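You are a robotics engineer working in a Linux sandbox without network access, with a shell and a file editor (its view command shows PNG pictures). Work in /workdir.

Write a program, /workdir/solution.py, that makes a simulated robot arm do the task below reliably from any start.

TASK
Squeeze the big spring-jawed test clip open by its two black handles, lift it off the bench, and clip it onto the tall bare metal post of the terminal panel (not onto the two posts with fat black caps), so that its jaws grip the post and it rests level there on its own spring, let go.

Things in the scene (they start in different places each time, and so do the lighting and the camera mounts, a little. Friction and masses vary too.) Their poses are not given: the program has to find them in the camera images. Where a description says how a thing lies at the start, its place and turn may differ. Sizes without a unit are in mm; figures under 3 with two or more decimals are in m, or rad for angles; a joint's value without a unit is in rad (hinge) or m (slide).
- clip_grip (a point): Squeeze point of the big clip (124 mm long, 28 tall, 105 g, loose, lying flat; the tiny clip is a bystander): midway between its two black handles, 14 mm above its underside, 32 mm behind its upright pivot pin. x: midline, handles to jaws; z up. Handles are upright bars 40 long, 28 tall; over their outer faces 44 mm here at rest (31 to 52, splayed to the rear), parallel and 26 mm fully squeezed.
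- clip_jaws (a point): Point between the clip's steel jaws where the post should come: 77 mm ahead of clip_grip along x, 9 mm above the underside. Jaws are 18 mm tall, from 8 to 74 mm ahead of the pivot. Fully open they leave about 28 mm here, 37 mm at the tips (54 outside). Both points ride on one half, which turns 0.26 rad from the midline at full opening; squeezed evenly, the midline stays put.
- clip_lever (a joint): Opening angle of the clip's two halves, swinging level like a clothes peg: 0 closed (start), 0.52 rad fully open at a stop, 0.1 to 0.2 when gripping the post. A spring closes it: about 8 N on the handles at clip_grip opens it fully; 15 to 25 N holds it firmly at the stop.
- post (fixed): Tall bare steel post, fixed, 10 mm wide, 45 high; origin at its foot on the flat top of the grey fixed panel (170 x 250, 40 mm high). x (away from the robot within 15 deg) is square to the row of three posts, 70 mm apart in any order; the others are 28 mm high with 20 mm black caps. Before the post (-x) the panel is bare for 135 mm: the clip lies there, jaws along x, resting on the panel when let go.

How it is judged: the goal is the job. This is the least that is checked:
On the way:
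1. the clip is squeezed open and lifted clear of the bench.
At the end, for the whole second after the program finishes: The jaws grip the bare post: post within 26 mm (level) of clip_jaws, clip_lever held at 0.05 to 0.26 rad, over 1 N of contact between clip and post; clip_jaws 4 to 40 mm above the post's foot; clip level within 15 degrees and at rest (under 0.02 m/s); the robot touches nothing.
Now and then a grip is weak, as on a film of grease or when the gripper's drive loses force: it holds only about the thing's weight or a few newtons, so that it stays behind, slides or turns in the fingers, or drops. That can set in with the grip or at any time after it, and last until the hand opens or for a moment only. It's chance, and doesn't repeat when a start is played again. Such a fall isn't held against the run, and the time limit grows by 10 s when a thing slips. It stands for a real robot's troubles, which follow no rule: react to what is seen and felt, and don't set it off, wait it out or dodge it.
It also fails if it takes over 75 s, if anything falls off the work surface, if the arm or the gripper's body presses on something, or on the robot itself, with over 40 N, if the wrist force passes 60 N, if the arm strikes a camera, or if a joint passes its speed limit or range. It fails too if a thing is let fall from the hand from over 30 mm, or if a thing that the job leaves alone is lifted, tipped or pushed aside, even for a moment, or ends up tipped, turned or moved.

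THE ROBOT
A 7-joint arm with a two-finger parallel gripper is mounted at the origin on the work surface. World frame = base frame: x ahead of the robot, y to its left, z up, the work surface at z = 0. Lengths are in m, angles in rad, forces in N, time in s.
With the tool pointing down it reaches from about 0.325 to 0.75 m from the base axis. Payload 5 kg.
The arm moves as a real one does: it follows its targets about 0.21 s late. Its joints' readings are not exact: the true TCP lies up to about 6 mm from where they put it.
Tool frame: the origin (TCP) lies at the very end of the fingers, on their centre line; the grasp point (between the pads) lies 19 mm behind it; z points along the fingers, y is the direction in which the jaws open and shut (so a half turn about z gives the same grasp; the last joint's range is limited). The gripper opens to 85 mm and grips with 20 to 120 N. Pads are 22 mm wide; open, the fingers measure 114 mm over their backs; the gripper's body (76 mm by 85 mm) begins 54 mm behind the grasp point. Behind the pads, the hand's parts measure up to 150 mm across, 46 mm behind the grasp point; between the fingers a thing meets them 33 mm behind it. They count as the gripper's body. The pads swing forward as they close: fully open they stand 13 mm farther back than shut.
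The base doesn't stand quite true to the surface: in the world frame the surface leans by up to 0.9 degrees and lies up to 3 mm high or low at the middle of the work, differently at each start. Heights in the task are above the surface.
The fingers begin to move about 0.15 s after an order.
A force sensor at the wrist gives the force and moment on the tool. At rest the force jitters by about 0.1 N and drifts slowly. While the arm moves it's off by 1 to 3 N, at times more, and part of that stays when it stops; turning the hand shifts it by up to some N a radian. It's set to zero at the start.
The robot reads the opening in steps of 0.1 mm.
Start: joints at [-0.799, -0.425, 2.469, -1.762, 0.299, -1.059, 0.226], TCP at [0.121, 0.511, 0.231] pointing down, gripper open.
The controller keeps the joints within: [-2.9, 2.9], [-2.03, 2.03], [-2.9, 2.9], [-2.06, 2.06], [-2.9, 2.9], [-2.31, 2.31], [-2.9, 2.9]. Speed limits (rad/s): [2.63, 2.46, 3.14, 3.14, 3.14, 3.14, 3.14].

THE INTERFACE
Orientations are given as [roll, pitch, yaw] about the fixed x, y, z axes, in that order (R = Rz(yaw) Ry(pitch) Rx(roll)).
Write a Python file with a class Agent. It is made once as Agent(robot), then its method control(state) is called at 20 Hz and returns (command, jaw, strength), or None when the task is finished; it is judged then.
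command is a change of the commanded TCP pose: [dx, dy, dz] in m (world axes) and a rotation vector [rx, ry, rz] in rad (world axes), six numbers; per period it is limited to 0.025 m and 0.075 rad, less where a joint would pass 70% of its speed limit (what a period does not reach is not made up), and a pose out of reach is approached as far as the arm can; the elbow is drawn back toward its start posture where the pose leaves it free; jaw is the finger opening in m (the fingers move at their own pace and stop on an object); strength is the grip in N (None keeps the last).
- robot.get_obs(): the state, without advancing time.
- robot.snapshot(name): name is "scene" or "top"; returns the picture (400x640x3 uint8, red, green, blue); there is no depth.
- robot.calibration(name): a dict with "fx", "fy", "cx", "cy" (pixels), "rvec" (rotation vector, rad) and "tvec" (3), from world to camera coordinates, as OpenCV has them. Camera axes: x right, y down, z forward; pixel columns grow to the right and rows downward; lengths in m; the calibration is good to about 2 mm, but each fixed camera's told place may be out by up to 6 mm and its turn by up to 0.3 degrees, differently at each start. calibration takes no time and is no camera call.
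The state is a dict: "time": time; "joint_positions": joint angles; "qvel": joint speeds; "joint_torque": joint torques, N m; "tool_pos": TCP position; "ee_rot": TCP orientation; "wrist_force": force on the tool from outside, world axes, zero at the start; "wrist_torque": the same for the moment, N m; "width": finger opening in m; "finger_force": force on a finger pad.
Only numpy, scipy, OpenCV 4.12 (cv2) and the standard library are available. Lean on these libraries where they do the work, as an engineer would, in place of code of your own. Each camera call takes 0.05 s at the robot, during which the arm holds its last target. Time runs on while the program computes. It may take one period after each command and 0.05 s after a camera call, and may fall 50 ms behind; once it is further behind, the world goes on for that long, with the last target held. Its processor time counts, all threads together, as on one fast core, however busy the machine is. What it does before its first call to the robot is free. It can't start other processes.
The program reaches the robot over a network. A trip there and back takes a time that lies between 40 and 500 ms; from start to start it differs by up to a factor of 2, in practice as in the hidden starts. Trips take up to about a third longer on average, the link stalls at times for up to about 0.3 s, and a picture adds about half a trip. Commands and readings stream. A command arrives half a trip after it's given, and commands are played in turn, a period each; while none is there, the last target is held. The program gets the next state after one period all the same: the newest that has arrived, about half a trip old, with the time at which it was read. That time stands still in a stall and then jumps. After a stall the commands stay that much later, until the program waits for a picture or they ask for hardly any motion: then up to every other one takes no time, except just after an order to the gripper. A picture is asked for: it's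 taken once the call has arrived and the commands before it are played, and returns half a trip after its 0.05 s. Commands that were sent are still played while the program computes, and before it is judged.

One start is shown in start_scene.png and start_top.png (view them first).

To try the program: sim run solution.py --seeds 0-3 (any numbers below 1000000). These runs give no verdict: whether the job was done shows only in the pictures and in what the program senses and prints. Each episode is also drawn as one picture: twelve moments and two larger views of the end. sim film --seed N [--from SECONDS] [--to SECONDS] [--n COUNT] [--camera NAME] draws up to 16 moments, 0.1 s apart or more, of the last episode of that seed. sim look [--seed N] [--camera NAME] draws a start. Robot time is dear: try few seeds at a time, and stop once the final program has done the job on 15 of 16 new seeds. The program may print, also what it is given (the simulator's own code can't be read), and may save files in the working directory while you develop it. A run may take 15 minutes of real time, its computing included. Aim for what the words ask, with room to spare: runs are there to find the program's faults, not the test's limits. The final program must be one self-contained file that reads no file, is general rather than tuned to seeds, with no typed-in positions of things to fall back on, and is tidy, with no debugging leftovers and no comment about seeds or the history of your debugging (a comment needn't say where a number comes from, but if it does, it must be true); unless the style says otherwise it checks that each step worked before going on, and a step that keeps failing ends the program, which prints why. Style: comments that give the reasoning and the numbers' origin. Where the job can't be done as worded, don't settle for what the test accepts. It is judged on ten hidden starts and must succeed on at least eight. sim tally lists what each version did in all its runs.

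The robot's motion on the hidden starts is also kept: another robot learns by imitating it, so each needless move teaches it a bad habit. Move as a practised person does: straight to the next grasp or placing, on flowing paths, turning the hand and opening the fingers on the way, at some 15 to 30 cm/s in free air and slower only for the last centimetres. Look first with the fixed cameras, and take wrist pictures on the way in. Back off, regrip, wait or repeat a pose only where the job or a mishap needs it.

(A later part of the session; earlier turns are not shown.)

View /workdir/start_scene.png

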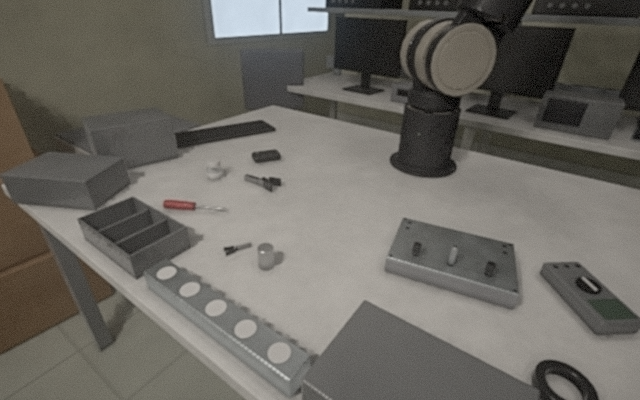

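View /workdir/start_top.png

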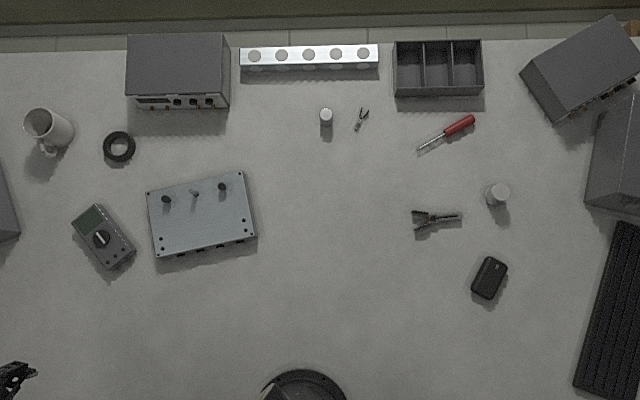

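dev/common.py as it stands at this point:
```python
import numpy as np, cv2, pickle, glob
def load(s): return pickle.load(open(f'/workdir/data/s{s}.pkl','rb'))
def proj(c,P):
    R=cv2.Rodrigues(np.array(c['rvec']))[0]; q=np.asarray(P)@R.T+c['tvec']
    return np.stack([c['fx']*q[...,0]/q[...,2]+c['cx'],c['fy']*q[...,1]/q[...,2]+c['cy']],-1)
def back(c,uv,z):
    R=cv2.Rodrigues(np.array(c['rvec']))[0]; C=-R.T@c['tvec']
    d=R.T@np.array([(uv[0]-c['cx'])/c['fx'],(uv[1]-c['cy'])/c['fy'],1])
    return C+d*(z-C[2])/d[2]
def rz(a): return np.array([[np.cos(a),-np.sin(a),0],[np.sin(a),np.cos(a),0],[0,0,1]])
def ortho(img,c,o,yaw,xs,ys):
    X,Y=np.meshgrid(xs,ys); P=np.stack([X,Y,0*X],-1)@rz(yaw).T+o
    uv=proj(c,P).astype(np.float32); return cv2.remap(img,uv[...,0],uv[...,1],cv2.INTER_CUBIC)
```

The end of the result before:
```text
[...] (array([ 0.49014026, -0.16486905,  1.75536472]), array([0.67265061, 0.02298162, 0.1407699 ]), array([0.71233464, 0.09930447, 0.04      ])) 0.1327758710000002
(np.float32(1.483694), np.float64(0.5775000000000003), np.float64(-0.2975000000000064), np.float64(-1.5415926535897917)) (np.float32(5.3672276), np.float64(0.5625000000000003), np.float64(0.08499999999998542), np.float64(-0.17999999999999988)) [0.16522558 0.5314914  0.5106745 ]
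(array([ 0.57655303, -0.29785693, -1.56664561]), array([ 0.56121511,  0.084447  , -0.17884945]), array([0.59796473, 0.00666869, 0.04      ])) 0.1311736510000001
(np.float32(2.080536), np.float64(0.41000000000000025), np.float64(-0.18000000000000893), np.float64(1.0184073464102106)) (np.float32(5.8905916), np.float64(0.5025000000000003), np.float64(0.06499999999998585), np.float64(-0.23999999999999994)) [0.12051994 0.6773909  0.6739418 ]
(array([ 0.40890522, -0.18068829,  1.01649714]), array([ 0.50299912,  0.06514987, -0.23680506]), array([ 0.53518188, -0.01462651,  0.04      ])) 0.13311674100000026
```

```bash
cd /workdir; time sim run dev/v0.py --seeds 0,1,5 | cut -c1-400; ls data pics
```

```text
seed 0: ran (25.64 s, 0.12 s of it while the program computed)
  peaks (forces smoothed over 0.04 s; joint_speed as a share of its limit): {'wrist_N': 55.39, 'joint_speed': 0.31}
  printed:
    (np.float32(1.7085481), np.float64(0.4425000000000002), np.float64(-0.29250000000000653), np.float64(-0.4215926535897907)) (np.float32(6.5484443), np.float64(0.6600000000000005), np.float64(0.022499999999986753), np.float64(-0.23999999999999994)) [0.73104906 0.01809301 0.7074074 ]
    (array([ 0.44657812, -0.29461312, -0.39782716]), array([ 0.65975971,  0.02287262, -0.24800174]), array([0.70822995, 0.01059926, 0.04      ])) 0.9083
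seed 1: stopped at 14.71 s: the force at the wrist passed 60 N (14.71 s, 0.1 s of it while the program computed)
  peaks (forces smoothed over 0.04 s; joint_speed as a share of its limit): {'wrist_N': 61.12, 'joint_speed': 0.42}
  printed:
    (np.float32(1.7979231), np.float64(0.4325000000000002), np.float64(-0.18000000000000893), np.float64(-1.6215926535897918)) (np.float32(5.9097495), np.float64(0.47250000000000025), np.float64(0.2499999999999819), np.float64(0.22000000000000047)) [0.17041479 0.5941822  0.5143537 ]
    (array([ 0.4321525 , -0.18025379, -1.64540136]), array([0.47212001, 0.24906549, 0.2216218 ]), array([0.53628396, 0.19176813, 0.04      ])) 0.9083
seed 5: ran (24.11 s, 0.1 s of it while the program computed)
  peaks (forces smoothed over 0.04 s; joint_speed as a share of its limit): {'wrist_N': 55.37, 'joint_speed': 0.38}
  printed:
    (np.float32(1.8502703), np.float64(0.5200000000000004), np.float64(-0.17000000000000914), np.float64(1.0984073464102106)) (np.float32(6.3710546), np.float64(0.5300000000000004), np.float64(0.19749999999998302), np.float64(-0.11999999999999983)) [0.7043774  0.6453681  0.14006735]
    (array([ 0.51980171, -0.17081639,  1.07573994]), array([ 0.52901835,  0.19839452, -0.11051437]), array([0.58643359, 0.26245301, 0.04      ])) 0.9333
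seed 0 drawn, picture: /workdir/pics/film_15_0.png
seed 1 drawn, picture: /workdir/pics/film_15_1.png
seed 5 drawn, picture: /workdir/pics/film_15_5.png
3 run
data:
s0.pkl
s1.pkl
s10.pkl
s11.pkl
s2.pkl
s3.pkl
s4.pkl
s5.pkl
s6.pkl
s7.pkl
s8.pkl
s9.pkl
v0_-0.08382.pkl
v0_-0.09117.pkl

pics:
film_15_0.png
film_15_1.png
film_15_5.png
look_1.png
look_10.png
look_11.png
look_12.png
look_13.png
look_14.png
look_15.png
look_16.png
look_17.png
look_18.png
look_2.png
look_3.png
look_4.png
look_5.png
look_6.png
look_7.png
look_8.png
look_9.png

real	0m34.503s
user	0m0.030s
sys	0m0.022s
```

View /workdir/pics/film_15_0.png

```bash
cd /workdir; cat > dev/dump.py <<'E'
import pickle,sys,numpy as np
np.set_printoptions(precision=3,suppress=True,linewidth=200)
d=pickle.load(open(sys.argv[1],'rb'));a,b,k=float(sys.argv[2]),float(sys.argv[3]),int(sys.argv[4])
for st,p,j,tag in d['log'][::k]:
    if p is not None and a<=st['time']<=b: print('%.2f'%st['time'],tag,np.round(p[:3]*1e3,1),'%.2f'%p[3],np.round((st['tool_pos']-p[:3])*1e3,1),'w%.1f ff%.1f'%(st['width']*1e3,st['finger_force']),np.round(st['wrist_force'],1),st['wrist_torque'],'q7 %.2f'%st['joint_positions'][6])
E
python3 dev/dump.py data/v0_-0.09117.pkl 0 30 3
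```

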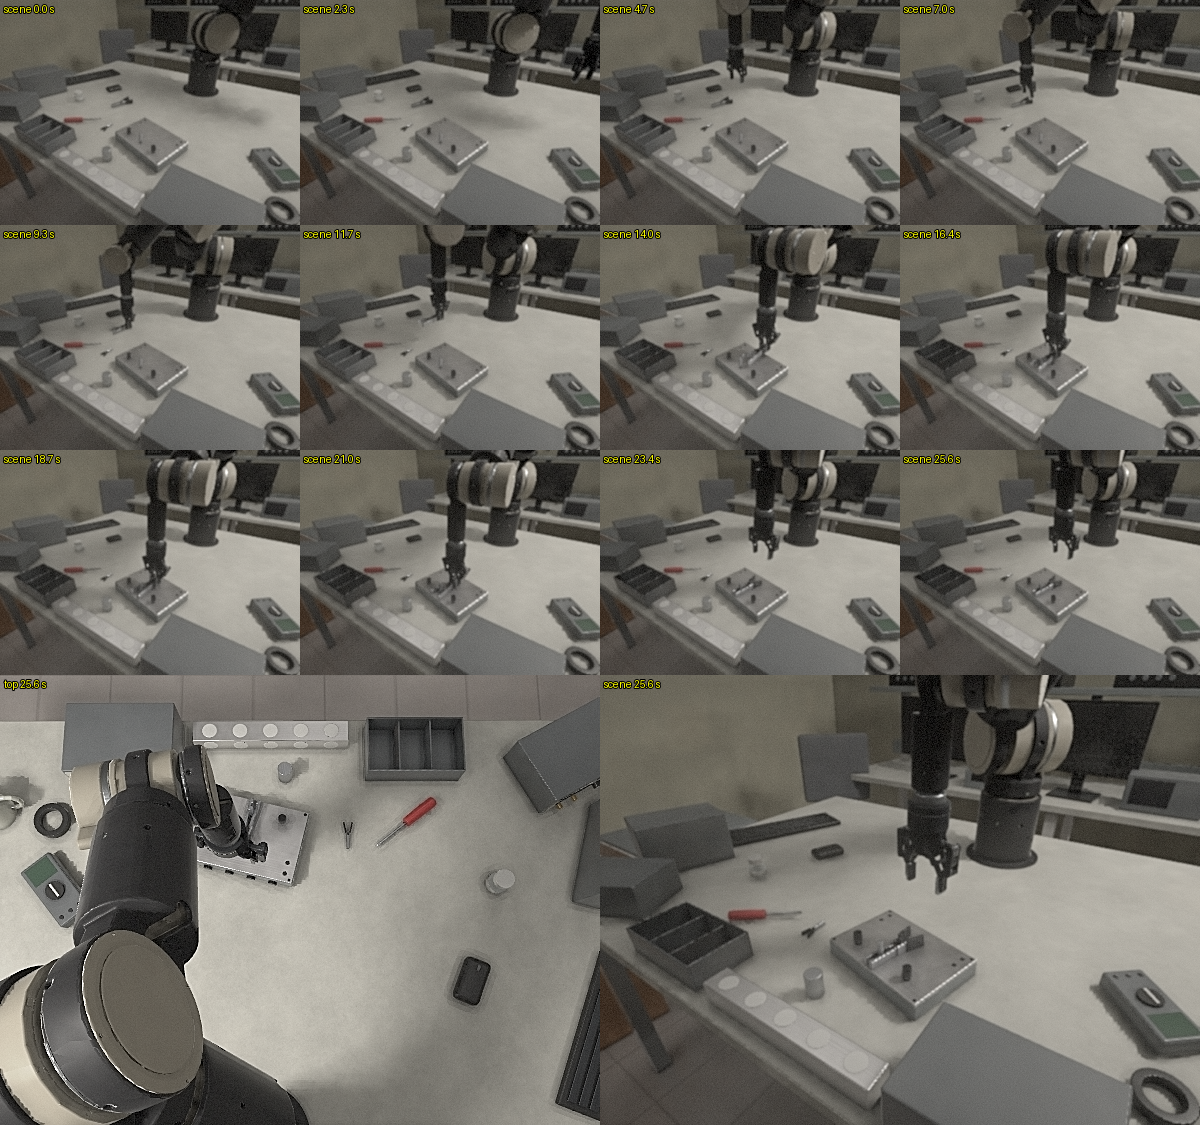

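```text
0.00 reach [120.8 510.6 231.1] 1.34 [-0.3  0.2  0. ] w85.4 ff0.0 [0. 0. 0.] [-0.004 -0.003 -0.007] q7 0.23
1.09 reach [127.8 505.1 230.4] 1.32 [-7.3  5.8  0.7] w85.4 ff0.0 [0.  0.1 0. ] [ 0.024 -0.011 -0.005] q7 0.23
1.22 reach [148.7 487.9 228.4] 1.26 [-28.1  23.    2.7] w85.4 ff0.0 [-0.   0.  -0.1] [ 0.012  0.009 -0.001] q7 0.23
1.36 reach [178.7 461.6 225.4] 1.18 [-58.1  49.2   5.8] w85.4 ff0.0 [-0.  -0.  -0.1] [-0.005  0.012 -0.005] q7 0.23
1.52 reach [208.8 433.1 222.2] 1.09 [-86.6  76.1   8.5] w77.9 ff0.0 [-0.3  0.9 -0.1] [ 0.051  0.031 -0.005] q7 0.23
1.68 reach [237.8 403.3 218.9] 1.00 [-101.    94.1    9.9] w77.9 ff0.0 [-0.9  0.5 -0.3] [ 0.029  0.053 -0.018] q7 0.24
1.85 reach [265.3 372.2 215.5] 0.92 [-101.4  103.    11.9] w77.9 ff0.0 [ 0.8 -0.4 -0.5] [-0.018 -0.022 -0.009] q7 0.25
1.98 reach [291.2 339.8 212.1] 0.83 [-106.5  117.1   13.8] w77.9 ff0.0 [-0.3  0.1  0.2] [0.025 0.003 0.001] q7 0.27
2.12 reach [315.4 306.1 208.5] 0.74 [-104.6  125.7   14.2] w77.9 ff0.0 [-0.7  0.5  0.2] [-0.006  0.005 -0.015] q7 0.28
2.26 reach [337.6 271.1 204.9] 0.65 [-101.7  134.9   15.1] w77.9 ff0.0 [0.7 0.6 0.7] [-0.022 -0.016 -0.003] q7 0.29
2.42 reach [357.7 234.8 201.2] 0.56 [-94.7 139.6  15.6] w77.9 ff0.0 [ 0.3  0.4 -0.1] [ 0.011 -0.013  0.001] q7 0.25
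2.58 reach [375.5 197.3 197.4] 0.48 [-84.4 141.6  15.4] w77.9 ff0.0 [-0.1  0.1  0.3] [ 0.011 -0.044  0.001] q7 0.11
2.70 reach [390.9 158.8 193.4] 0.39 [-79.7 153.1  16. ] w77.9 ff0.0 [ 0.1  0.9 -0.8] [-0.02  -0.022 -0.009] q7 0.01
2.86 reach [403.6 119.4 189.4] 0.31 [-67.1 155.3  16.4] w77.9 ff0.0 [ 0.4 -0.6  0.2] [ 0.004 -0.024  0.006] q7 -0.13
2.99 reach [413.7  79.2 185.1] 0.22 [-58.4 163.5  17.8] w77.9 ff0.0 [ 0.2 -1.3  0.2] [ 0.006 -0.018 -0.012] q7 -0.23
3.16 reach [421.1  38.5 180.7] 0.15 [-45.2 162.9  18.3] w77.9 ff0.0 [-0.1 -0.1 -0.6] [-0.002 -0.022  0.009] q7 -0.34
3.34 reach [425.9  -2.6 175.9] 0.07 [-31.  156.5  18.1] w77.9 ff0.0 [ 0.7 -1.  -0.5] [-0.014 -0.028 -0.006] q7 -0.44
3.48 reach [428.2 -43.9 170.9] -0.00 [-21.6 160.   19.2] w77.9 ff0.0 [ 0.5  0.8 -0.5] [-0.009 -0.024 -0.002] q7 -0.50
3.65 reach [428.3 -85.2 165.3] -0.08 [-11.2 156.2  19.9] w77.9 ff0.0 [-0.2 -0.4 -0.7] [ 0.003 -0.024 -0.014] q7 -0.55
3.78 reach [ 426.7 -126.3  159. ] -0.14 [ -4.5 162.1  22.5] w77.9 ff0.0 [ 0.5 -0.5  0.8] [-0.001 -0.022  0.006] q7 -0.58
3.94 reach [ 424.2 -167.2  151.4] -0.21 [  1.5 160.1  24.8] w77.9 ff0.0 [-0.   0.3 -1.1] [-0.022 -0.014  0.017] q7 -0.59
4.09 reach [ 421.7 -207.5  141.3] -0.28 [  6.2 159.7  29.9] w77.9 ff0.0 [ 0.7 -0.9  0.3] [-0.005 -0.03   0.004] q7 -0.61
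4.23 reach [ 419.3 -246.1  126. ] -0.34 [  8.8 159.7  40. ] w77.9 ff0.0 [ 0.4 -1.2  0.5] [-0.03  -0.019 -0.037] q7 -0.62
4.38 reach [ 417.5 -275.5   98. ] -0.39 [  9.2 148.2  61.9] w77.9 ff0.0 [-0.9  0.5 -0.1] [-0.035 -0.013 -0.014] q7 -0.63
4.54 reach [ 417.1 -282.    66.3] -0.40 [  7.5 111.8  85.6] w77.9 ff0.0 [ 1.1  0.5 -0.5] [-0.019 -0.001 -0.011] q7 -0.64
4.67 reach [ 417.1 -282.2   51.7] -0.40 [ 5.7 78.4 91.7] w77.9 ff0.0 [ 0.5 -1.6 -0.3] [-0.016 -0.002 -0.005] q7 -0.64
4.83 reach [ 417.1 -282.2   50. ] -0.40 [ 3.4 36.  75.5] w77.9 ff0.0 [ 0.5 -1.1  0.1] [-0.052 -0.001 -0.005] q7 -0.65
5.00 reach [ 417.1 -282.2   50. ] -0.40 [-0.4  6.8 44.4] w77.9 ff0.0 [ 1.1 -2.   0. ] [-0.073 -0.     0.008] q7 -0.66
6.17 reach [ 417.1 -282.2   49.6] -0.40 [0.1 0.1 0.6] w77.9 ff0.0 [ 0.3 -0.5  0. ] [-0.006 -0.025 -0.013] q7 -0.68
6.32 reach [ 417.1 -282.2   45.6] -0.40 [0.1 0.1 4.5] w77.9 ff0.0 [ 0.4 -0.6 -0. ] [-0.016 -0.01  -0.02 ] q7 -0.68
6.46 reach [ 417.1 -282.2   36.9] -0.40 [ 0.   0.  13.3] w77.9 ff0.0 [ 0.4 -0.6 -0.1] [-0.025 -0.018  0.007] q7 -0.68
6.61 reach [ 417.1 -282.2   25.8] -0.40 [-0.  -0.1 24.2] w77.9 ff0.0 [ 0.4 -0.5 -0. ] [-0.021 -0.007 -0.003] q7 -0.68
6.74 reach [ 417.1 -282.2   15.8] -0.40 [ 0.1 -0.  33.1] w77.9 ff0.0 [ 0.4 -0.5  0.2] [-0.028 -0.006  0.005] q7 -0.68
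6.91 reach [ 417.1 -282.2   10.2] -0.40 [ 0.9  0.1 34.7] w77.9 ff0.0 [ 0.  -0.3  0.6] [-0.03  -0.024 -0.023] q7 -0.68
7.07 reach [ 417.1 -282.2    9. ] -0.40 [ 0.7  0.3 26.7] w77.9 ff0.0 [ 0.2 -0.6  0.5] [-0.019 -0.015 -0.003] q7 -0.69
7.22 close [ 417.1 -282.2    9. ] -0.40 [-0.9 -0.1 14.9] w77.9 ff0.0 [ 0.4 -0.4 -0.1] [-0.013 -0.02  -0.026] q7 -0.70
7.36 close [ 417.1 -282.2    9. ] -0.40 [-1.2 -0.3  6.8] w77.9 ff0.0 [ 0.5 -0.7  0.1] [-0.032 -0.018 -0.001] q7 -0.70
7.52 close [ 417.1 -282.2    9. ] -0.40 [-0.7 -0.3  1.9] w77.9 ff0.0 [ 0.5 -0.6 -0.2] [-0.022 -0.023 -0.019] q7 -0.71
7.67 close [ 417.1 -282.2    9. ] -0.40 [0.1 0.  0.9] w77.9 ff0.0 [ 0.4 -0.5 -0.2] [-0.001 -0.022 -0.008] q7 -0.71
7.81 close [ 417.1 -282.2    9. ] -0.40 [0.4 0.2 0.6] w77.9 ff0.0 [ 0.5 -0.5 -0.1] [-0.023 -0.019 -0.005] q7 -0.71
7.97 close [ 417.1 -282.2    9. ] -0.40 [0.4 0.2 0.5] w77.9 ff0.0 [ 0.4 -0.5  0. ] [-0.022 -0.01   0.004] q7 -0.71
8.07 close [ 417.1 -282.2    9. ] -0.40 [0.2 0.1 0.4] w66.5 ff0.0 [ 0.4 -0.4  0.1] [-0.028 -0.02  -0.039] q7 -0.71
8.26 close [ 417.1 -282.2    9. ] -0.40 [0.1 0.  0.2] w37.7 ff5.5 [ 0.1 -0.6 10. ] [ 0.019  0.169 -0.023] q7 -0.71
8.41 close [ 417.1 -282.2    9. ] -0.40 [ 0.1 -0.1  0.3] w25.4 ff25.7 [-2.2  0.6 30.9] [0.221 0.466 0.072] q7 -0.71
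8.57 close [ 417.1 -282.2    9. ] -0.40 [ 0.1 -0.1  0.2] w25.4 ff25.7 [-2.2  0.6 30.7] [0.207 0.46  0.041] q7 -0.71
8.72 close [ 417.1 -282.2    9. ] -0.40 [ 0.1 -0.1  0.2] w25.4 ff25.7 [-2.1  0.6 30.7] [0.203 0.452 0.039] q7 -0.71
8.87 close [ 417.1 -282.2    9. ] -0.40 [ 0.1 -0.1  0.3] w25.4 ff25.7 [-2.2  0.6 30.7] [0.214 0.436 0.049] q7 -0.71
9.02 close [ 417.1 -282.2    9. ] -0.40 [ 0.1 -0.1  0.3] w25.4 ff25.7 [-2.2  0.7 30.7] [0.209 0.464 0.033] q7 -0.71
10.16 carry [ 417.1 -282.2   10.7] -0.40 [ 0.1 -0.  -1.4] w25.4 ff25.7 [-2.2  0.6 30.8] [0.215 0.462 0.048] q7 -0.71
10.32 carry [ 417.1 -282.2   25.2] -0.40 [  0.1  -0.1 -16. ] w25.4 ff25.7 [-2.3  0.7 30.8] [0.216 0.459 0.049] q7 -0.71
10.47 carry [ 417.5 -281.4   57.7] -0.40 [ -0.3  -0.8 -48.5] w25.4 ff25.7 [-2.1  0.7 30.8] [0.209 0.447 0.042] q7 -0.71
10.62 carry [ 422.2 -272.1   97. ] -0.39 [ -5.  -10.3 -87.7] w25.4 ff24.7 [-1.   1.3 15.1] [0.353 0.232 0.037] q7 -0.71
10.78 carry [ 438.3 -240.5  116.6] -0.38 [ -22.2  -42.3 -102.9] w25.4 ff24.2 [-0.1 -1.  -1.9] [-0.018  0.014  0.008] q7 -0.71
10.91 carry [ 456.9 -203.8  122.2] -0.36 [-41.7 -79.7 -91.7] w25.4 ff24.2 [ 0.9 -1.3 -2.2] [-0.009  0.057  0.005] q7 -0.69
11.07 carry [ 475.7 -166.9  124.9] -0.34 [ -57.3 -113.8  -59.1] w25.4 ff24.2 [ 0.8 -1.2 -1.9] [-0.048  0.059 -0.013] q7 -0.65
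11.24 carry [ 494.5 -129.9  125.9] -0.33 [ -64.3 -131.6  -22.2] w25.4 ff24.2 [-0.2 -0.9 -0.2] [-0.101  0.065 -0.03 ] q7 -0.58
11.33 carry [513.3 -93.  125.2] -0.31 [ -72.8 -149.1  -10.6] w25.4 ff24.2 [-0.6 -1.3 -0.6] [-0.026  0.036 -0.003] q7 -0.55
11.53 carry [532.1 -56.1 122.4] -0.29 [ -69.2 -139.8    1. ] w25.4 ff24.2 [-0. -1. -2.] [ 0.003  0.041 -0.006] q7 -0.47
11.68 carry [550.7 -19.5 116.5] -0.28 [ -68.7 -138.     9.7] w25.4 ff24.2 [ 0.2 -1.8 -0. ] [-0.01   0.034 -0.009] q7 -0.40
11.81 carry [568.5  15.6 104.7] -0.26 [ -71.  -143.    22.5] w25.4 ff24.2 [-0.2 -1.  -0.6] [-0.021  0.038 -0.007] q7 -0.34
11.99 carry [580.1  38.4  85.3] -0.25 [ -60.4 -122.4   40.9] w25.4 ff24.2 [ 0.4 -0.7 -1.1] [-0.018  0.043 -0.013] q7 -0.25
12.11 carry [582.2  42.5  71.7] -0.25 [-48.1 -98.1  52.1] w25.4 ff24.2 [ 0.6 -0.8 -1.2] [ 0.025  0.043 -0.018] q7 -0.18
12.28 pre [582.2  42.5  70. ] -0.25 [-28.5 -58.6  47.1] w25.4 ff24.2 [ 0.1  0.5 -1. ] [0.007 0.031 0.014] q7 -0.10
12.43 pre [582.2  42.5  70. ] -0.25 [-12.1 -25.9  34.5] w25.4 ff24.2 [ 0.1  0.9 -0.6] [ 0.043 -0.01  -0.009] q7 -0.03
12.59 pre [582.2  42.5  70. ] -0.25 [-3.5 -5.6 14. ] w25.4 ff24.2 [ 0.5  0.7 -1.5] [0.058 0.012 0.007] q7 0.01
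12.71 pre [582.2  42.5  70. ] -0.25 [-2.2 -2.1  4.6] w25.4 ff24.2 [ 0.3 -0.6 -1.5] [0.017 0.013 0.001] q7 0.03
13.85 in [583.   42.3  69.9] -0.25 [-0.7  0.2  0.2] w25.4 ff24.2 [ 0.3 -0.5 -1.1] [-0.014  0.048 -0.006] q7 0.11
14.03 in [586.5  41.4  69.6] -0.25 [-4.3  1.2  0.5] w25.4 ff24.2 [ 0.3 -0.4 -1.1] [-0.008  0.03  -0.016] q7 0.11
14.18 in [592.7  39.8  69. ] -0.25 [-10.5   2.6   1. ] w25.4 ff24.2 [ 0.3 -0.4 -1. ] [ 0.005  0.034 -0.006] q7 0.11
14.34 in [599.7  38.1  68.3] -0.25 [-17.6   4.    1.1] w25.4 ff24.2 [ 0.3 -0.5 -1.1] [0.002 0.041 0.007] q7 0.12
14.48 in [606.7  36.3  67.6] -0.25 [-23.3   5.8   2.3] w25.4 ff24.2 [ 0.  -0.4 -1. ] [-0.022  0.047 -0.018] q7 0.13
14.64 in [613.7  34.5  66.9] -0.25 [-25.2   7.    3.2] w25.4 ff24.2 [ 0.2 -0.6 -1.2] [-0.009  0.042 -0.007] q7 0.15
14.75 in [620.7  32.8  66.2] -0.25 [-27.4   7.5   3.3] w25.4 ff24.2 [ 0.3 -0.6 -1.1] [-0.004  0.011  0.003] q7 0.16
14.93 in [627.5  31.   65.6] -0.25 [-26.3   6.4   2.8] w25.4 ff24.2 [ 0.3 -0.7 -1.3] [ 0.005  0.031 -0.013] q7 0.18
15.06 in [632.   29.9  65.2] -0.25 [-25.3   6.1   2.4] w25.4 ff24.2 [ 0.1 -0.3 -0.8] [ 0.     0.046 -0.002] q7 0.20
15.22 in [633.5  29.5  65. ] -0.25 [-19.1   4.9   1.9] w25.4 ff24.2 [ 0.4 -0.3 -1.1] [-0.007  0.036  0.003] q7 0.21
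15.38 in [633.6  29.5  65. ] -0.25 [-11.8   3.1   1.3] w25.4 ff24.2 [ 0.4 -0.8 -1.1] [-0.003  0.032  0.009] q7 0.23
15.51 in [633.6  29.5  65. ] -0.25 [-6.7  1.5  0.6] w25.4 ff24.2 [ 0.3 -0.6 -1.1] [-0.008  0.02  -0.009] q7 0.24
15.68 in [633.6  29.5  65. ] -0.25 [-2.3 -0.1 -0.2] w25.4 ff24.2 [ 0.9 -0.6 -1.1] [-0.01   0.016  0.007] q7 0.26
15.82 down [633.6  29.5  64.6] -0.25 [-1.3 -0.2 -0.1] w25.4 ff24.2 [ 0.5 -0.4 -1.3] [-0.008  0.027 -0.008] q7 0.27
17.00 down [633.6  29.5  63.4] -0.25 [0.  0.2 1.7] w25.4 ff24.2 [ 0.4 -0.4 -1.1] [ 0.009  0.033 -0.008] q7 0.30
17.16 down [633.6  29.5  62.2] -0.25 [0.  0.1 2.9] w25.4 ff24.2 [ 0.3 -0.4 -1.1] [-0.021  0.025 -0.015] q7 0.30
17.31 down [633.6  29.5  61. ] -0.25 [ 0.1 -0.1  3.9] w25.4 ff24.2 [ 0.2 -0.5 -1.2] [-0.016  0.013  0.002] q7 0.30
17.43 down [633.6  29.5  59.8] -0.25 [-0.   0.1  4.4] w25.4 ff24.2 [ 0.3 -0.6 -1.4] [-0.004  0.028 -0.003] q7 0.30
17.62 down [633.6  29.5  58.6] -0.25 [0.  0.1 4.5] w25.4 ff24.2 [ 0.4 -0.4 -1.3] [-0.015  0.026  0.   ] q7 0.31
17.72 down [633.6  29.5  57.4] -0.25 [0.1 0.  5.1] w25.4 ff24.2 [-0.  -0.3 -1.3] [-0.013  0.023  0.002] q7 0.32
17.91 down [633.6  29.5  56.2] -0.25 [0.  0.1 4.7] w25.4 ff24.2 [ 0.3 -0.3 -1.4] [-0.021  0.015  0.014] q7 0.32
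18.05 down [633.6  29.5  55. ] -0.25 [0.  0.1 4.7] w25.4 ff24.2 [ 0.4 -0.5 -1. ] [-0.005  0.035  0.003] q7 0.33
18.21 down [633.6  29.5  53.8] -0.25 [0.  0.  4.7] w25.4 ff24.2 [ 0.2 -0.6 -1.3] [-0.006  0.028 -0.015] q7 0.33
18.36 down [633.6  29.5  52.6] -0.25 [0.  0.1 4.7] w25.4 ff24.2 [ 0.4 -0.5 -0.8] [-0.009  0.027 -0.022] q7 0.34
18.49 down [633.6  29.5  51.4] -0.25 [0.  0.1 4.8] w25.4 ff24.2 [ 0.4 -0.6 -1. ] [ 0.002  0.013 -0.008] q7 0.34
18.67 down [633.6  29.5  50.2] -0.25 [0.  0.1 4.6] w25.4 ff24.2 [ 0.3 -0.6 -1.2] [ 0.008  0.013 -0.014] q7 0.34
18.81 down [633.6  29.5  49. ] -0.25 [0.1 0.1 4.8] w25.4 ff24.2 [ 0.5 -0.2 -0.9] [ 0.009  0.021 -0.002] q7 0.35
18.93 down [633.6  29.5  47.8] -0.25 [0.1 0.1 5.1] w25.4 ff24.2 [ 0.5 -0.5 -1. ] [-0.002  0.006 -0.013] q7 0.35
19.08 touch [633.6  29.5  47. ] -0.25 [0.3 0.2 5. ] w25.4 ff25.7 [-3.   0.  16.7] [ 0.111  0.566 -0.014] q7 0.35
19.26 touch [633.6  29.5  47. ] -0.25 [ 0.9 -0.4  4.4] w25.3 ff24.4 [-4.5  1.  35.3] [ 0.323  0.737 -0.064] q7 0.36
19.41 touch [633.6  29.5  47. ] -0.25 [ 1.2 -0.4  3.8] w25.3 ff26.2 [-6.3 -1.2 48.4] [-0.112  1.107 -0.068] q7 0.36
19.51 touch [633.6  29.5  47. ] -0.25 [ 1.4 -0.4  3.3] w25.3 ff25.5 [-5.7 -1.1 43.3] [ 0.122  1.071 -0.022] q7 0.36
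19.70 touch [633.6  29.5  47. ] -0.25 [ 1.7 -0.3  2.6] w25.3 ff26.3 [-5.  -1.8 45.6] [-0.21   0.925 -0.076] q7 0.36
19.85 touch [633.6  29.5  47. ] -0.25 [ 1.8 -0.2  2.2] w25.3 ff27.4 [-5.8  0.7 53.2] [ 0.309  1.008 -0.046] q7 0.36
20.00 touch [633.6  29.5  47. ] -0.25 [ 1.8 -0.2  2.3] w25.3 ff27.0 [-5.3 -0.4 49.9] [ 0.112  0.908 -0.063] q7 0.37
20.67 open [633.6  29.5  47. ] -0.25 [ 1.8 -0.2  2.3] w25.3 ff27.1 [-5.2  0.2 50.6] [ 0.209  0.906 -0.082] q7 0.37
20.82 open [633.6  29.5  47. ] -0.25 [ 1.8 -0.2  2.2] w25.3 ff27.3 [-5.4  0.3 51.8] [ 0.266  0.928 -0.053] q7 0.37
21.00 open [633.6  29.5  47. ] -0.25 [ 1.8 -0.2  2.3] w25.3 ff27.2 [-5.4  0.3 51.7] [ 0.247  0.906 -0.073] q7 0.37
21.15 open [633.6  29.5  47. ] -0.25 [ 1.3 -0.1  1.5] w33.7 ff4.4 [ 1.  -0.9  2.9] [-0.053 -0.056 -0.015] q7 0.37
21.27 open [633.6  29.5  47. ] -0.25 [0.1 0.3 0.4] w52.1 ff0.0 [ 0.5 -0.2  0.3] [-0.009 -0.027 -0.007] q7 0.37
21.45 open [633.6  29.5  47. ] -0.25 [-0.  -0.   0.1] w70.0 ff0.0 [ 0.5 -0.4  0.3] [-0.011 -0.026 -0.008] q7 0.37
21.59 open [633.6  29.5  47. ] -0.25 [-0.1 -0.1 -0.1] w70.0 ff0.0 [ 0.4 -0.4  0.1] [ 0.005 -0.018  0.01 ] q7 0.38
21.74 open [633.6  29.5  47. ] -0.25 [-0.1 -0.1 -0.2] w70.0 ff0.0 [ 0.4 -0.4  0.1] [-0.014 -0.011  0.015] q7 0.38
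21.88 up [633.5  29.5  51.3] -0.25 [ 0.1  0.1 -4.2] w70.0 ff0.0 [ 0.4 -0.4  0.1] [-0.018 -0.018 -0.004] q7 0.38
22.05 up [632.   29.5  70.8] -0.25 [  1.7   0.1 -23.6] w70.0 ff0.0 [ 0.4 -0.4  0.2] [-0.008 -0.008  0.   ] q7 0.38
22.15 up [622.4  29.5 104.2] -0.25 [ 11.2   0.1 -57. ] w70.0 ff0.0 [ 0.3 -0.3  0.1] [-0.014 -0.014  0.009] q7 0.38
22.33 up [602.5  29.5 132.6] -0.25 [ 31.4  -0.  -84.9] w70.0 ff0.0 [ 0.8 -0.2 -0. ] [-0.01  -0.037 -0.012] q7 0.38
22.48 up [587.2  29.5 144.7] -0.25 [ 45.2  -0.9 -91.4] w70.0 ff0.0 [-0.2 -0.7 -0.1] [-0.03   0.004  0.004] q7 0.38
22.64 up [583.6  29.5 147. ] -0.25 [ 49.5  -0.4 -82.6] w70.0 ff0.0 [ 0.1 -0.5 -0.3] [-0.018 -0.036 -0.005] q7 0.39
22.80 up [583.6  29.5 147. ] -0.25 [ 42.1  -2.3 -62.2] w70.0 ff0.0 [ 0.5 -0.5 -1.1] [-0.018 -0.057  0.004] q7 0.40
22.91 up [583.6  29.5 147. ] -0.25 [ 33.5  -2.3 -39.9] w70.0 ff0.0 [ 0.3 -0.2  1.2] [-0.032 -0.03  -0.003] q7 0.40
```

View /workdir/pics/film_15_1.png

```bash
cd /workdir; python3 dev/dump.py data/v0_-0.08382.pkl 0 30 2 | grep -E "close|touch|open|pre" | cut -c1-150; cd dev; python3 - <<'E'
from common import *
rows=[]
for f in ('-0.09117','-0.08382'):
    d=pickle.load(open(f'../data/v0_{f}.pkl','rb'))
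    for cam in('scene','top'):
        o=[]
        for n,tag,im,st,p in d['pics'][2:]:
            if n!=cam or tag=='touch':continue
            q=p[:3]+rz(p[3])@[.04,0,0]
            if tag=='up': q=d['info'][2]+[-.03,0,.01]
            u,v=proj(d['cal'][n],q).astype(int)
            o.append(cv2.resize(im[v-52:v+44,u-48:u+48,::-1],None,fx=4,fy=4,interpolation=cv2.INTER_CUBIC))
        rows.append(np.hstack(o))
cv2.imwrite('/tmp/z.png',cv2.convertScaleAbs(np.vstack(rows),alpha=1.5))
E
```

View /tmp/z.png

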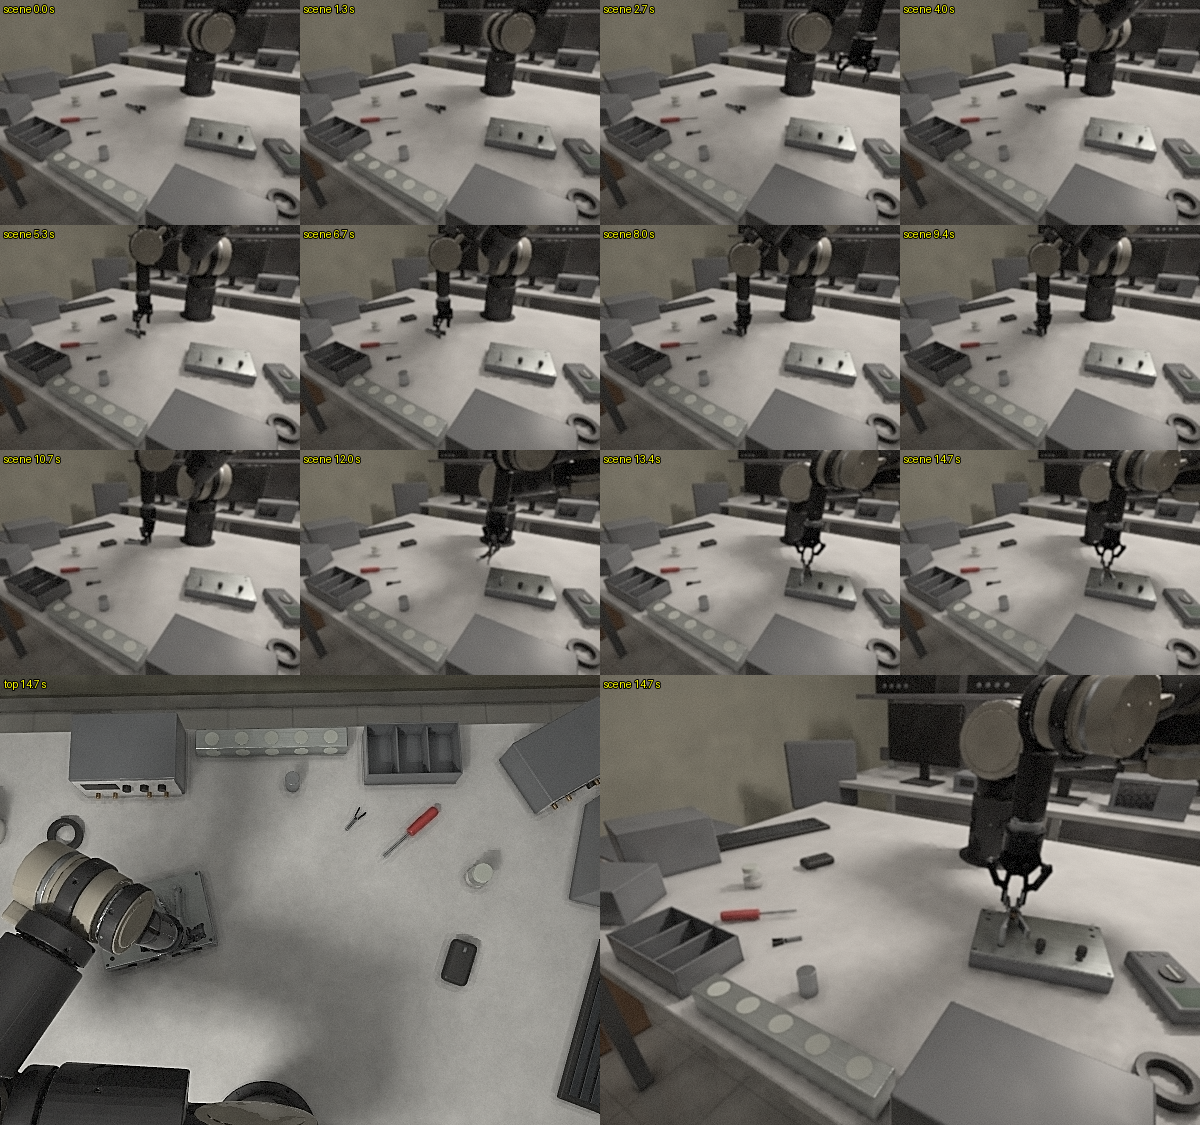

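```text
6.80 close [ 504.6 -199.     9. ] 1.08 [-0.5 -0.2 12.4] w77.9 ff0.0 [-0.1 -0.3 -0.2] [-0.001 -0.005  0.007] q7 -1.43
6.91 close [ 504.6 -199.     9. ] 1.08 [-0.8 -0.3  6.3] w77.9 ff0.0 [ 0.1  0.1 -0.5] [-0.013 -0.014  0.013] q7 -1.43
6.99 close [ 504.6 -199.     9. ] 1.08 [-0.8 -0.4  3.1] w77.9 ff0.0 [ 0.2  0.2 -0.4] [-0.005 -0.011  0.005] q7 -1.43
7.11 close [ 504.6 -199.     9. ] 1.08 [-0.5 -0.2  1.1] w77.9 ff0.0 [-0.1 -0.1 -0.2] [-0.008 -0.001 -0.009] q7 -1.43
7.21 close [ 504.6 -199.     9. ] 1.08 [0.1 0.  0.8] w77.9 ff0.0 [-0.1 -0.   0. ] [-0.004 -0.015 -0.001] q7 -1.43
7.31 close [ 504.6 -199.     9. ] 1.08 [0.4 0.2 0.7] w77.9 ff0.0 [-0.  -0.2 -0.1] [-0.025  0.008  0.021] q7 -1.43
7.38 close [ 504.6 -199.     9. ] 1.08 [0.4 0.3 0.7] w77.9 ff0.0 [ 0.1 -0.2  0. ] [-0.018 -0.015 -0.004] q7 -1.43
7.50 close [ 504.6 -199.     9. ] 1.08 [0.4 0.3 0.6] w77.9 ff0.0 [ 0.1 -0.2  0. ] [-0.029 -0.01   0.016] q7 -1.43
7.60 close [ 504.6 -199.     9. ] 1.08 [0.4 0.3 0.5] w74.5 ff0.0 [ 0.1 -0.2 -0.4] [-0.038 -0.03   0.013] q7 -1.43
7.71 close [ 504.6 -199.     9. ] 1.08 [0.2 0.2 0.4] w59.3 ff0.0 [-0.  -0.2 -0.1] [-0.014 -0.    -0.002] q7 -1.43
7.81 close [ 504.6 -199.     9. ] 1.08 [0.2 0.1 0.3] w44.3 ff4.6 [-0.1 -0.7  8.9] [-0.199  0.059  0.015] q7 -1.43
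7.90 close [ 504.6 -199.     9. ] 1.08 [0.4 0.1 0.3] w30.0 ff8.1 [ 1.4 -1.4 12.5] [-0.247 -0.26  -0.001] q7 -1.43
7.99 close [ 504.6 -199.     9. ] 1.08 [0.5 0.1 0.4] w25.4 ff25.0 [-3.  -0.1 30.1] [0.064 0.588 0.063] q7 -1.43
8.09 close [ 504.6 -199.     9. ] 1.08 [0.5 0.1 0.4] w25.4 ff25.0 [-2.7  0.6 30.3] [0.183 0.543 0.062] q7 -1.43
8.20 close [ 504.6 -199.     9. ] 1.08 [0.5 0.1 0.4] w25.4 ff25.0 [-2.9  0.7 30.2] [0.177 0.559 0.05 ] q7 -1.43
8.27 close [ 504.6 -199.     9. ] 1.08 [0.5 0.1 0.4] w25.4 ff25.0 [-2.8  0.7 30.2] [0.19  0.543 0.065] q7 -1.43
8.41 close [ 504.6 -199.     9. ] 1.08 [0.5 0.1 0.4] w25.4 ff24.9 [-2.7  0.8 30.1] [0.201 0.539 0.049] q7 -1.43
8.51 close [ 504.6 -199.     9. ] 1.08 [0.5 0.  0.4] w25.4 ff24.9 [-2.6  1.8 29.7] [0.403 0.522 0.068] q7 -1.43
8.59 close [ 504.6 -199.     9. ] 1.08 [0.5 0.  0.4] w25.4 ff24.8 [-2.7  1.9 29.9] [0.39  0.51  0.069] q7 -1.43
8.71 close [ 504.6 -199.     9. ] 1.08 [0.5 0.  0.4] w25.4 ff24.8 [-2.4  2.7 28.4] [0.568 0.517 0.057] q7 -1.43
12.13 pre [457.2 276.8  70. ] -0.11 [  6.2 -48.2  38.4] w25.3 ff24.1 [1.5 0.8 0.2] [ 0.014  0.029 -0.011] q7 0.06
12.23 pre [457.2 276.8  70. ] -0.11 [  3.9 -26.1  29.2] w25.3 ff24.1 [0.6 0.6 0.7] [0.055 0.009 0.008] q7 0.14
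12.34 pre [457.2 276.8  70. ] -0.11 [  1.1 -10.7  16.7] w25.3 ff24.1 [-0.2  1.2 -0.5] [ 0.065  0.028 -0.008] q7 0.21
12.44 pre [457.2 276.8  70. ] -0.11 [-0.5 -4.5  7.4] w25.3 ff24.1 [ 0.1  0.1 -1.4] [0.001 0.031 0.002] q7 0.24
12.53 pre [457.2 276.8  70. ] -0.11 [-0.8 -1.7  3.2] w25.3 ff24.1 [ 0.3 -0.2 -1.6] [0.009 0.046 0.   ] q7 0.26
17.98 touch [509.9 270.9  51.8] -0.11 [0.1 0.  3.9] w25.3 ff25.3 [-2.5 -1.1 18.3] [ 0.019  0.615 -0.029] q7 0.58
18.08 touch [509.9 270.9  51.8] -0.11 [0.6 0.  3.6] w25.3 ff23.2 [-0.5 -1.8 24.7] [-0.406  0.164 -0.09 ] q7 0.59
18.19 touch [509.9 270.9  51.8] -0.11 [0.9 0.2 3.2] w25.2 ff24.6 [-4.7 -0.7 36.7] [ 0.045  0.882 -0.082] q7 0.59
18.29 touch [509.9 270.9  51.8] -0.11 [1.1 0.3 2.7] w25.2 ff25.7 [-6.2 -2.3 46.5] [-0.079  1.071 -0.085] q7 0.60
18.39 touch [509.9 270.9  51.8] -0.11 [1.3 0.4 2.2] w25.2 ff26.3 [-4.6 -1.1 49.7] [ 0.001  0.725 -0.063] q7 0.60
18.48 touch [509.9 270.9  51.8] -0.11 [1.3 0.5 2. ] w25.2 ff26.3 [-5.6 -3.6 48.9] [-0.686  1.053 -0.11 ] q7 0.60
18.58 touch [509.9 270.9  51.8] -0.11 [1.4 0.5 1.9] w25.2 ff27.5 [-6.2 -2.  55.3] [-0.239  1.099 -0.111] q7 0.61
18.68 touch [509.9 270.9  51.8] -0.11 [1.4 0.5 1.9] w25.2 ff27.1 [-5.9 -2.1 53.4] [-0.324  1.062 -0.104] q7 0.61
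18.77 touch [509.9 270.9  51.8] -0.11 [1.4 0.5 1.9] w25.2 ff27.0 [-6.  -2.2 53.3] [-0.339  1.054 -0.109] q7 0.61
18.88 touch [509.9 270.9  51.8] -0.11 [1.4 0.5 1.9] w25.2 ff27.1 [-6.1 -2.4 53.8] [-0.313  1.091 -0.087] q7 0.61
18.99 open [509.9 270.9  51.8] -0.11 [1.4 0.5 1.9] w25.2 ff27.1 [-6.1 -2.4 53.9] [-0.34   1.087 -0.093] q7 0.62
19.51 open [509.9 270.9  51.8] -0.11 [1.4 0.5 1.9] w25.2 ff26.9 [-5.7 -2.3 51.7] [-0.361  1.016 -0.089] q7 0.63
19.60 open [509.9 270.9  51.8] -0.11 [1.4 0.5 1.9] w25.2 ff27.1 [-5.9 -2.1 53.5] [-0.291  1.075 -0.078] q7 0.63
19.72 open [509.9 270.9  51.8] -0.11 [1.4 0.5 1.9] w25.2 ff27.2 [-6.2 -2.  54.4] [-0.287  1.127 -0.101] q7 0.63
19.82 open [509.9 270.9  51.8] -0.11 [1.4 0.5 1.9] w25.8 ff11.4 [ 1.  -2.  23.2] [-0.341 -0.116 -0.014] q7 0.63
19.91 open [509.9 270.9  51.8] -0.11 [0.5 0.6 0.9] w38.5 ff3.8 [ 0.6 -0.3 -0.6] [-0.019 -0.009  0.001] q7 0.63
20.01 open [509.9 270.9  51.8] -0.11 [-0.   0.4  0.4] w53.3 ff0.0 [ 0.1 -0.4  0.2] [-0.017 -0.024 -0.006] q7 0.63
20.12 open [509.9 270.9  51.8] -0.11 [0.1 0.1 0.2] w69.3 ff0.0 [ 0.2 -0.3  0.2] [-0.015 -0.031  0.002] q7 0.63
20.22 open [509.9 270.9  51.8] -0.11 [ 0.1 -0.1 -0.1] w70.0 ff0.0 [ 0.4 -0.2  0.1] [-0.012 -0.021 -0.022] q7 0.63
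20.32 open [509.9 270.9  51.8] -0.11 [-0.  -0.2 -0.2] w70.0 ff0.0 [ 0.5 -0.3  0. ] [-0.014 -0.006 -0.001] q7 0.64
20.43 open [509.9 270.9  51.8] -0.11 [ 0.  -0.1 -0. ] w70.0 ff0.0 [ 0.3 -0.3  0.1] [-0.017 -0.028 -0.015] q7 0.64
20.48 open [509.9 270.9  51.8] -0.11 [0.  0.  0.1] w70.0 ff0.0 [ 0.4 -0.1  0.2] [-0.015 -0.03  -0.012] q7 0.64
```

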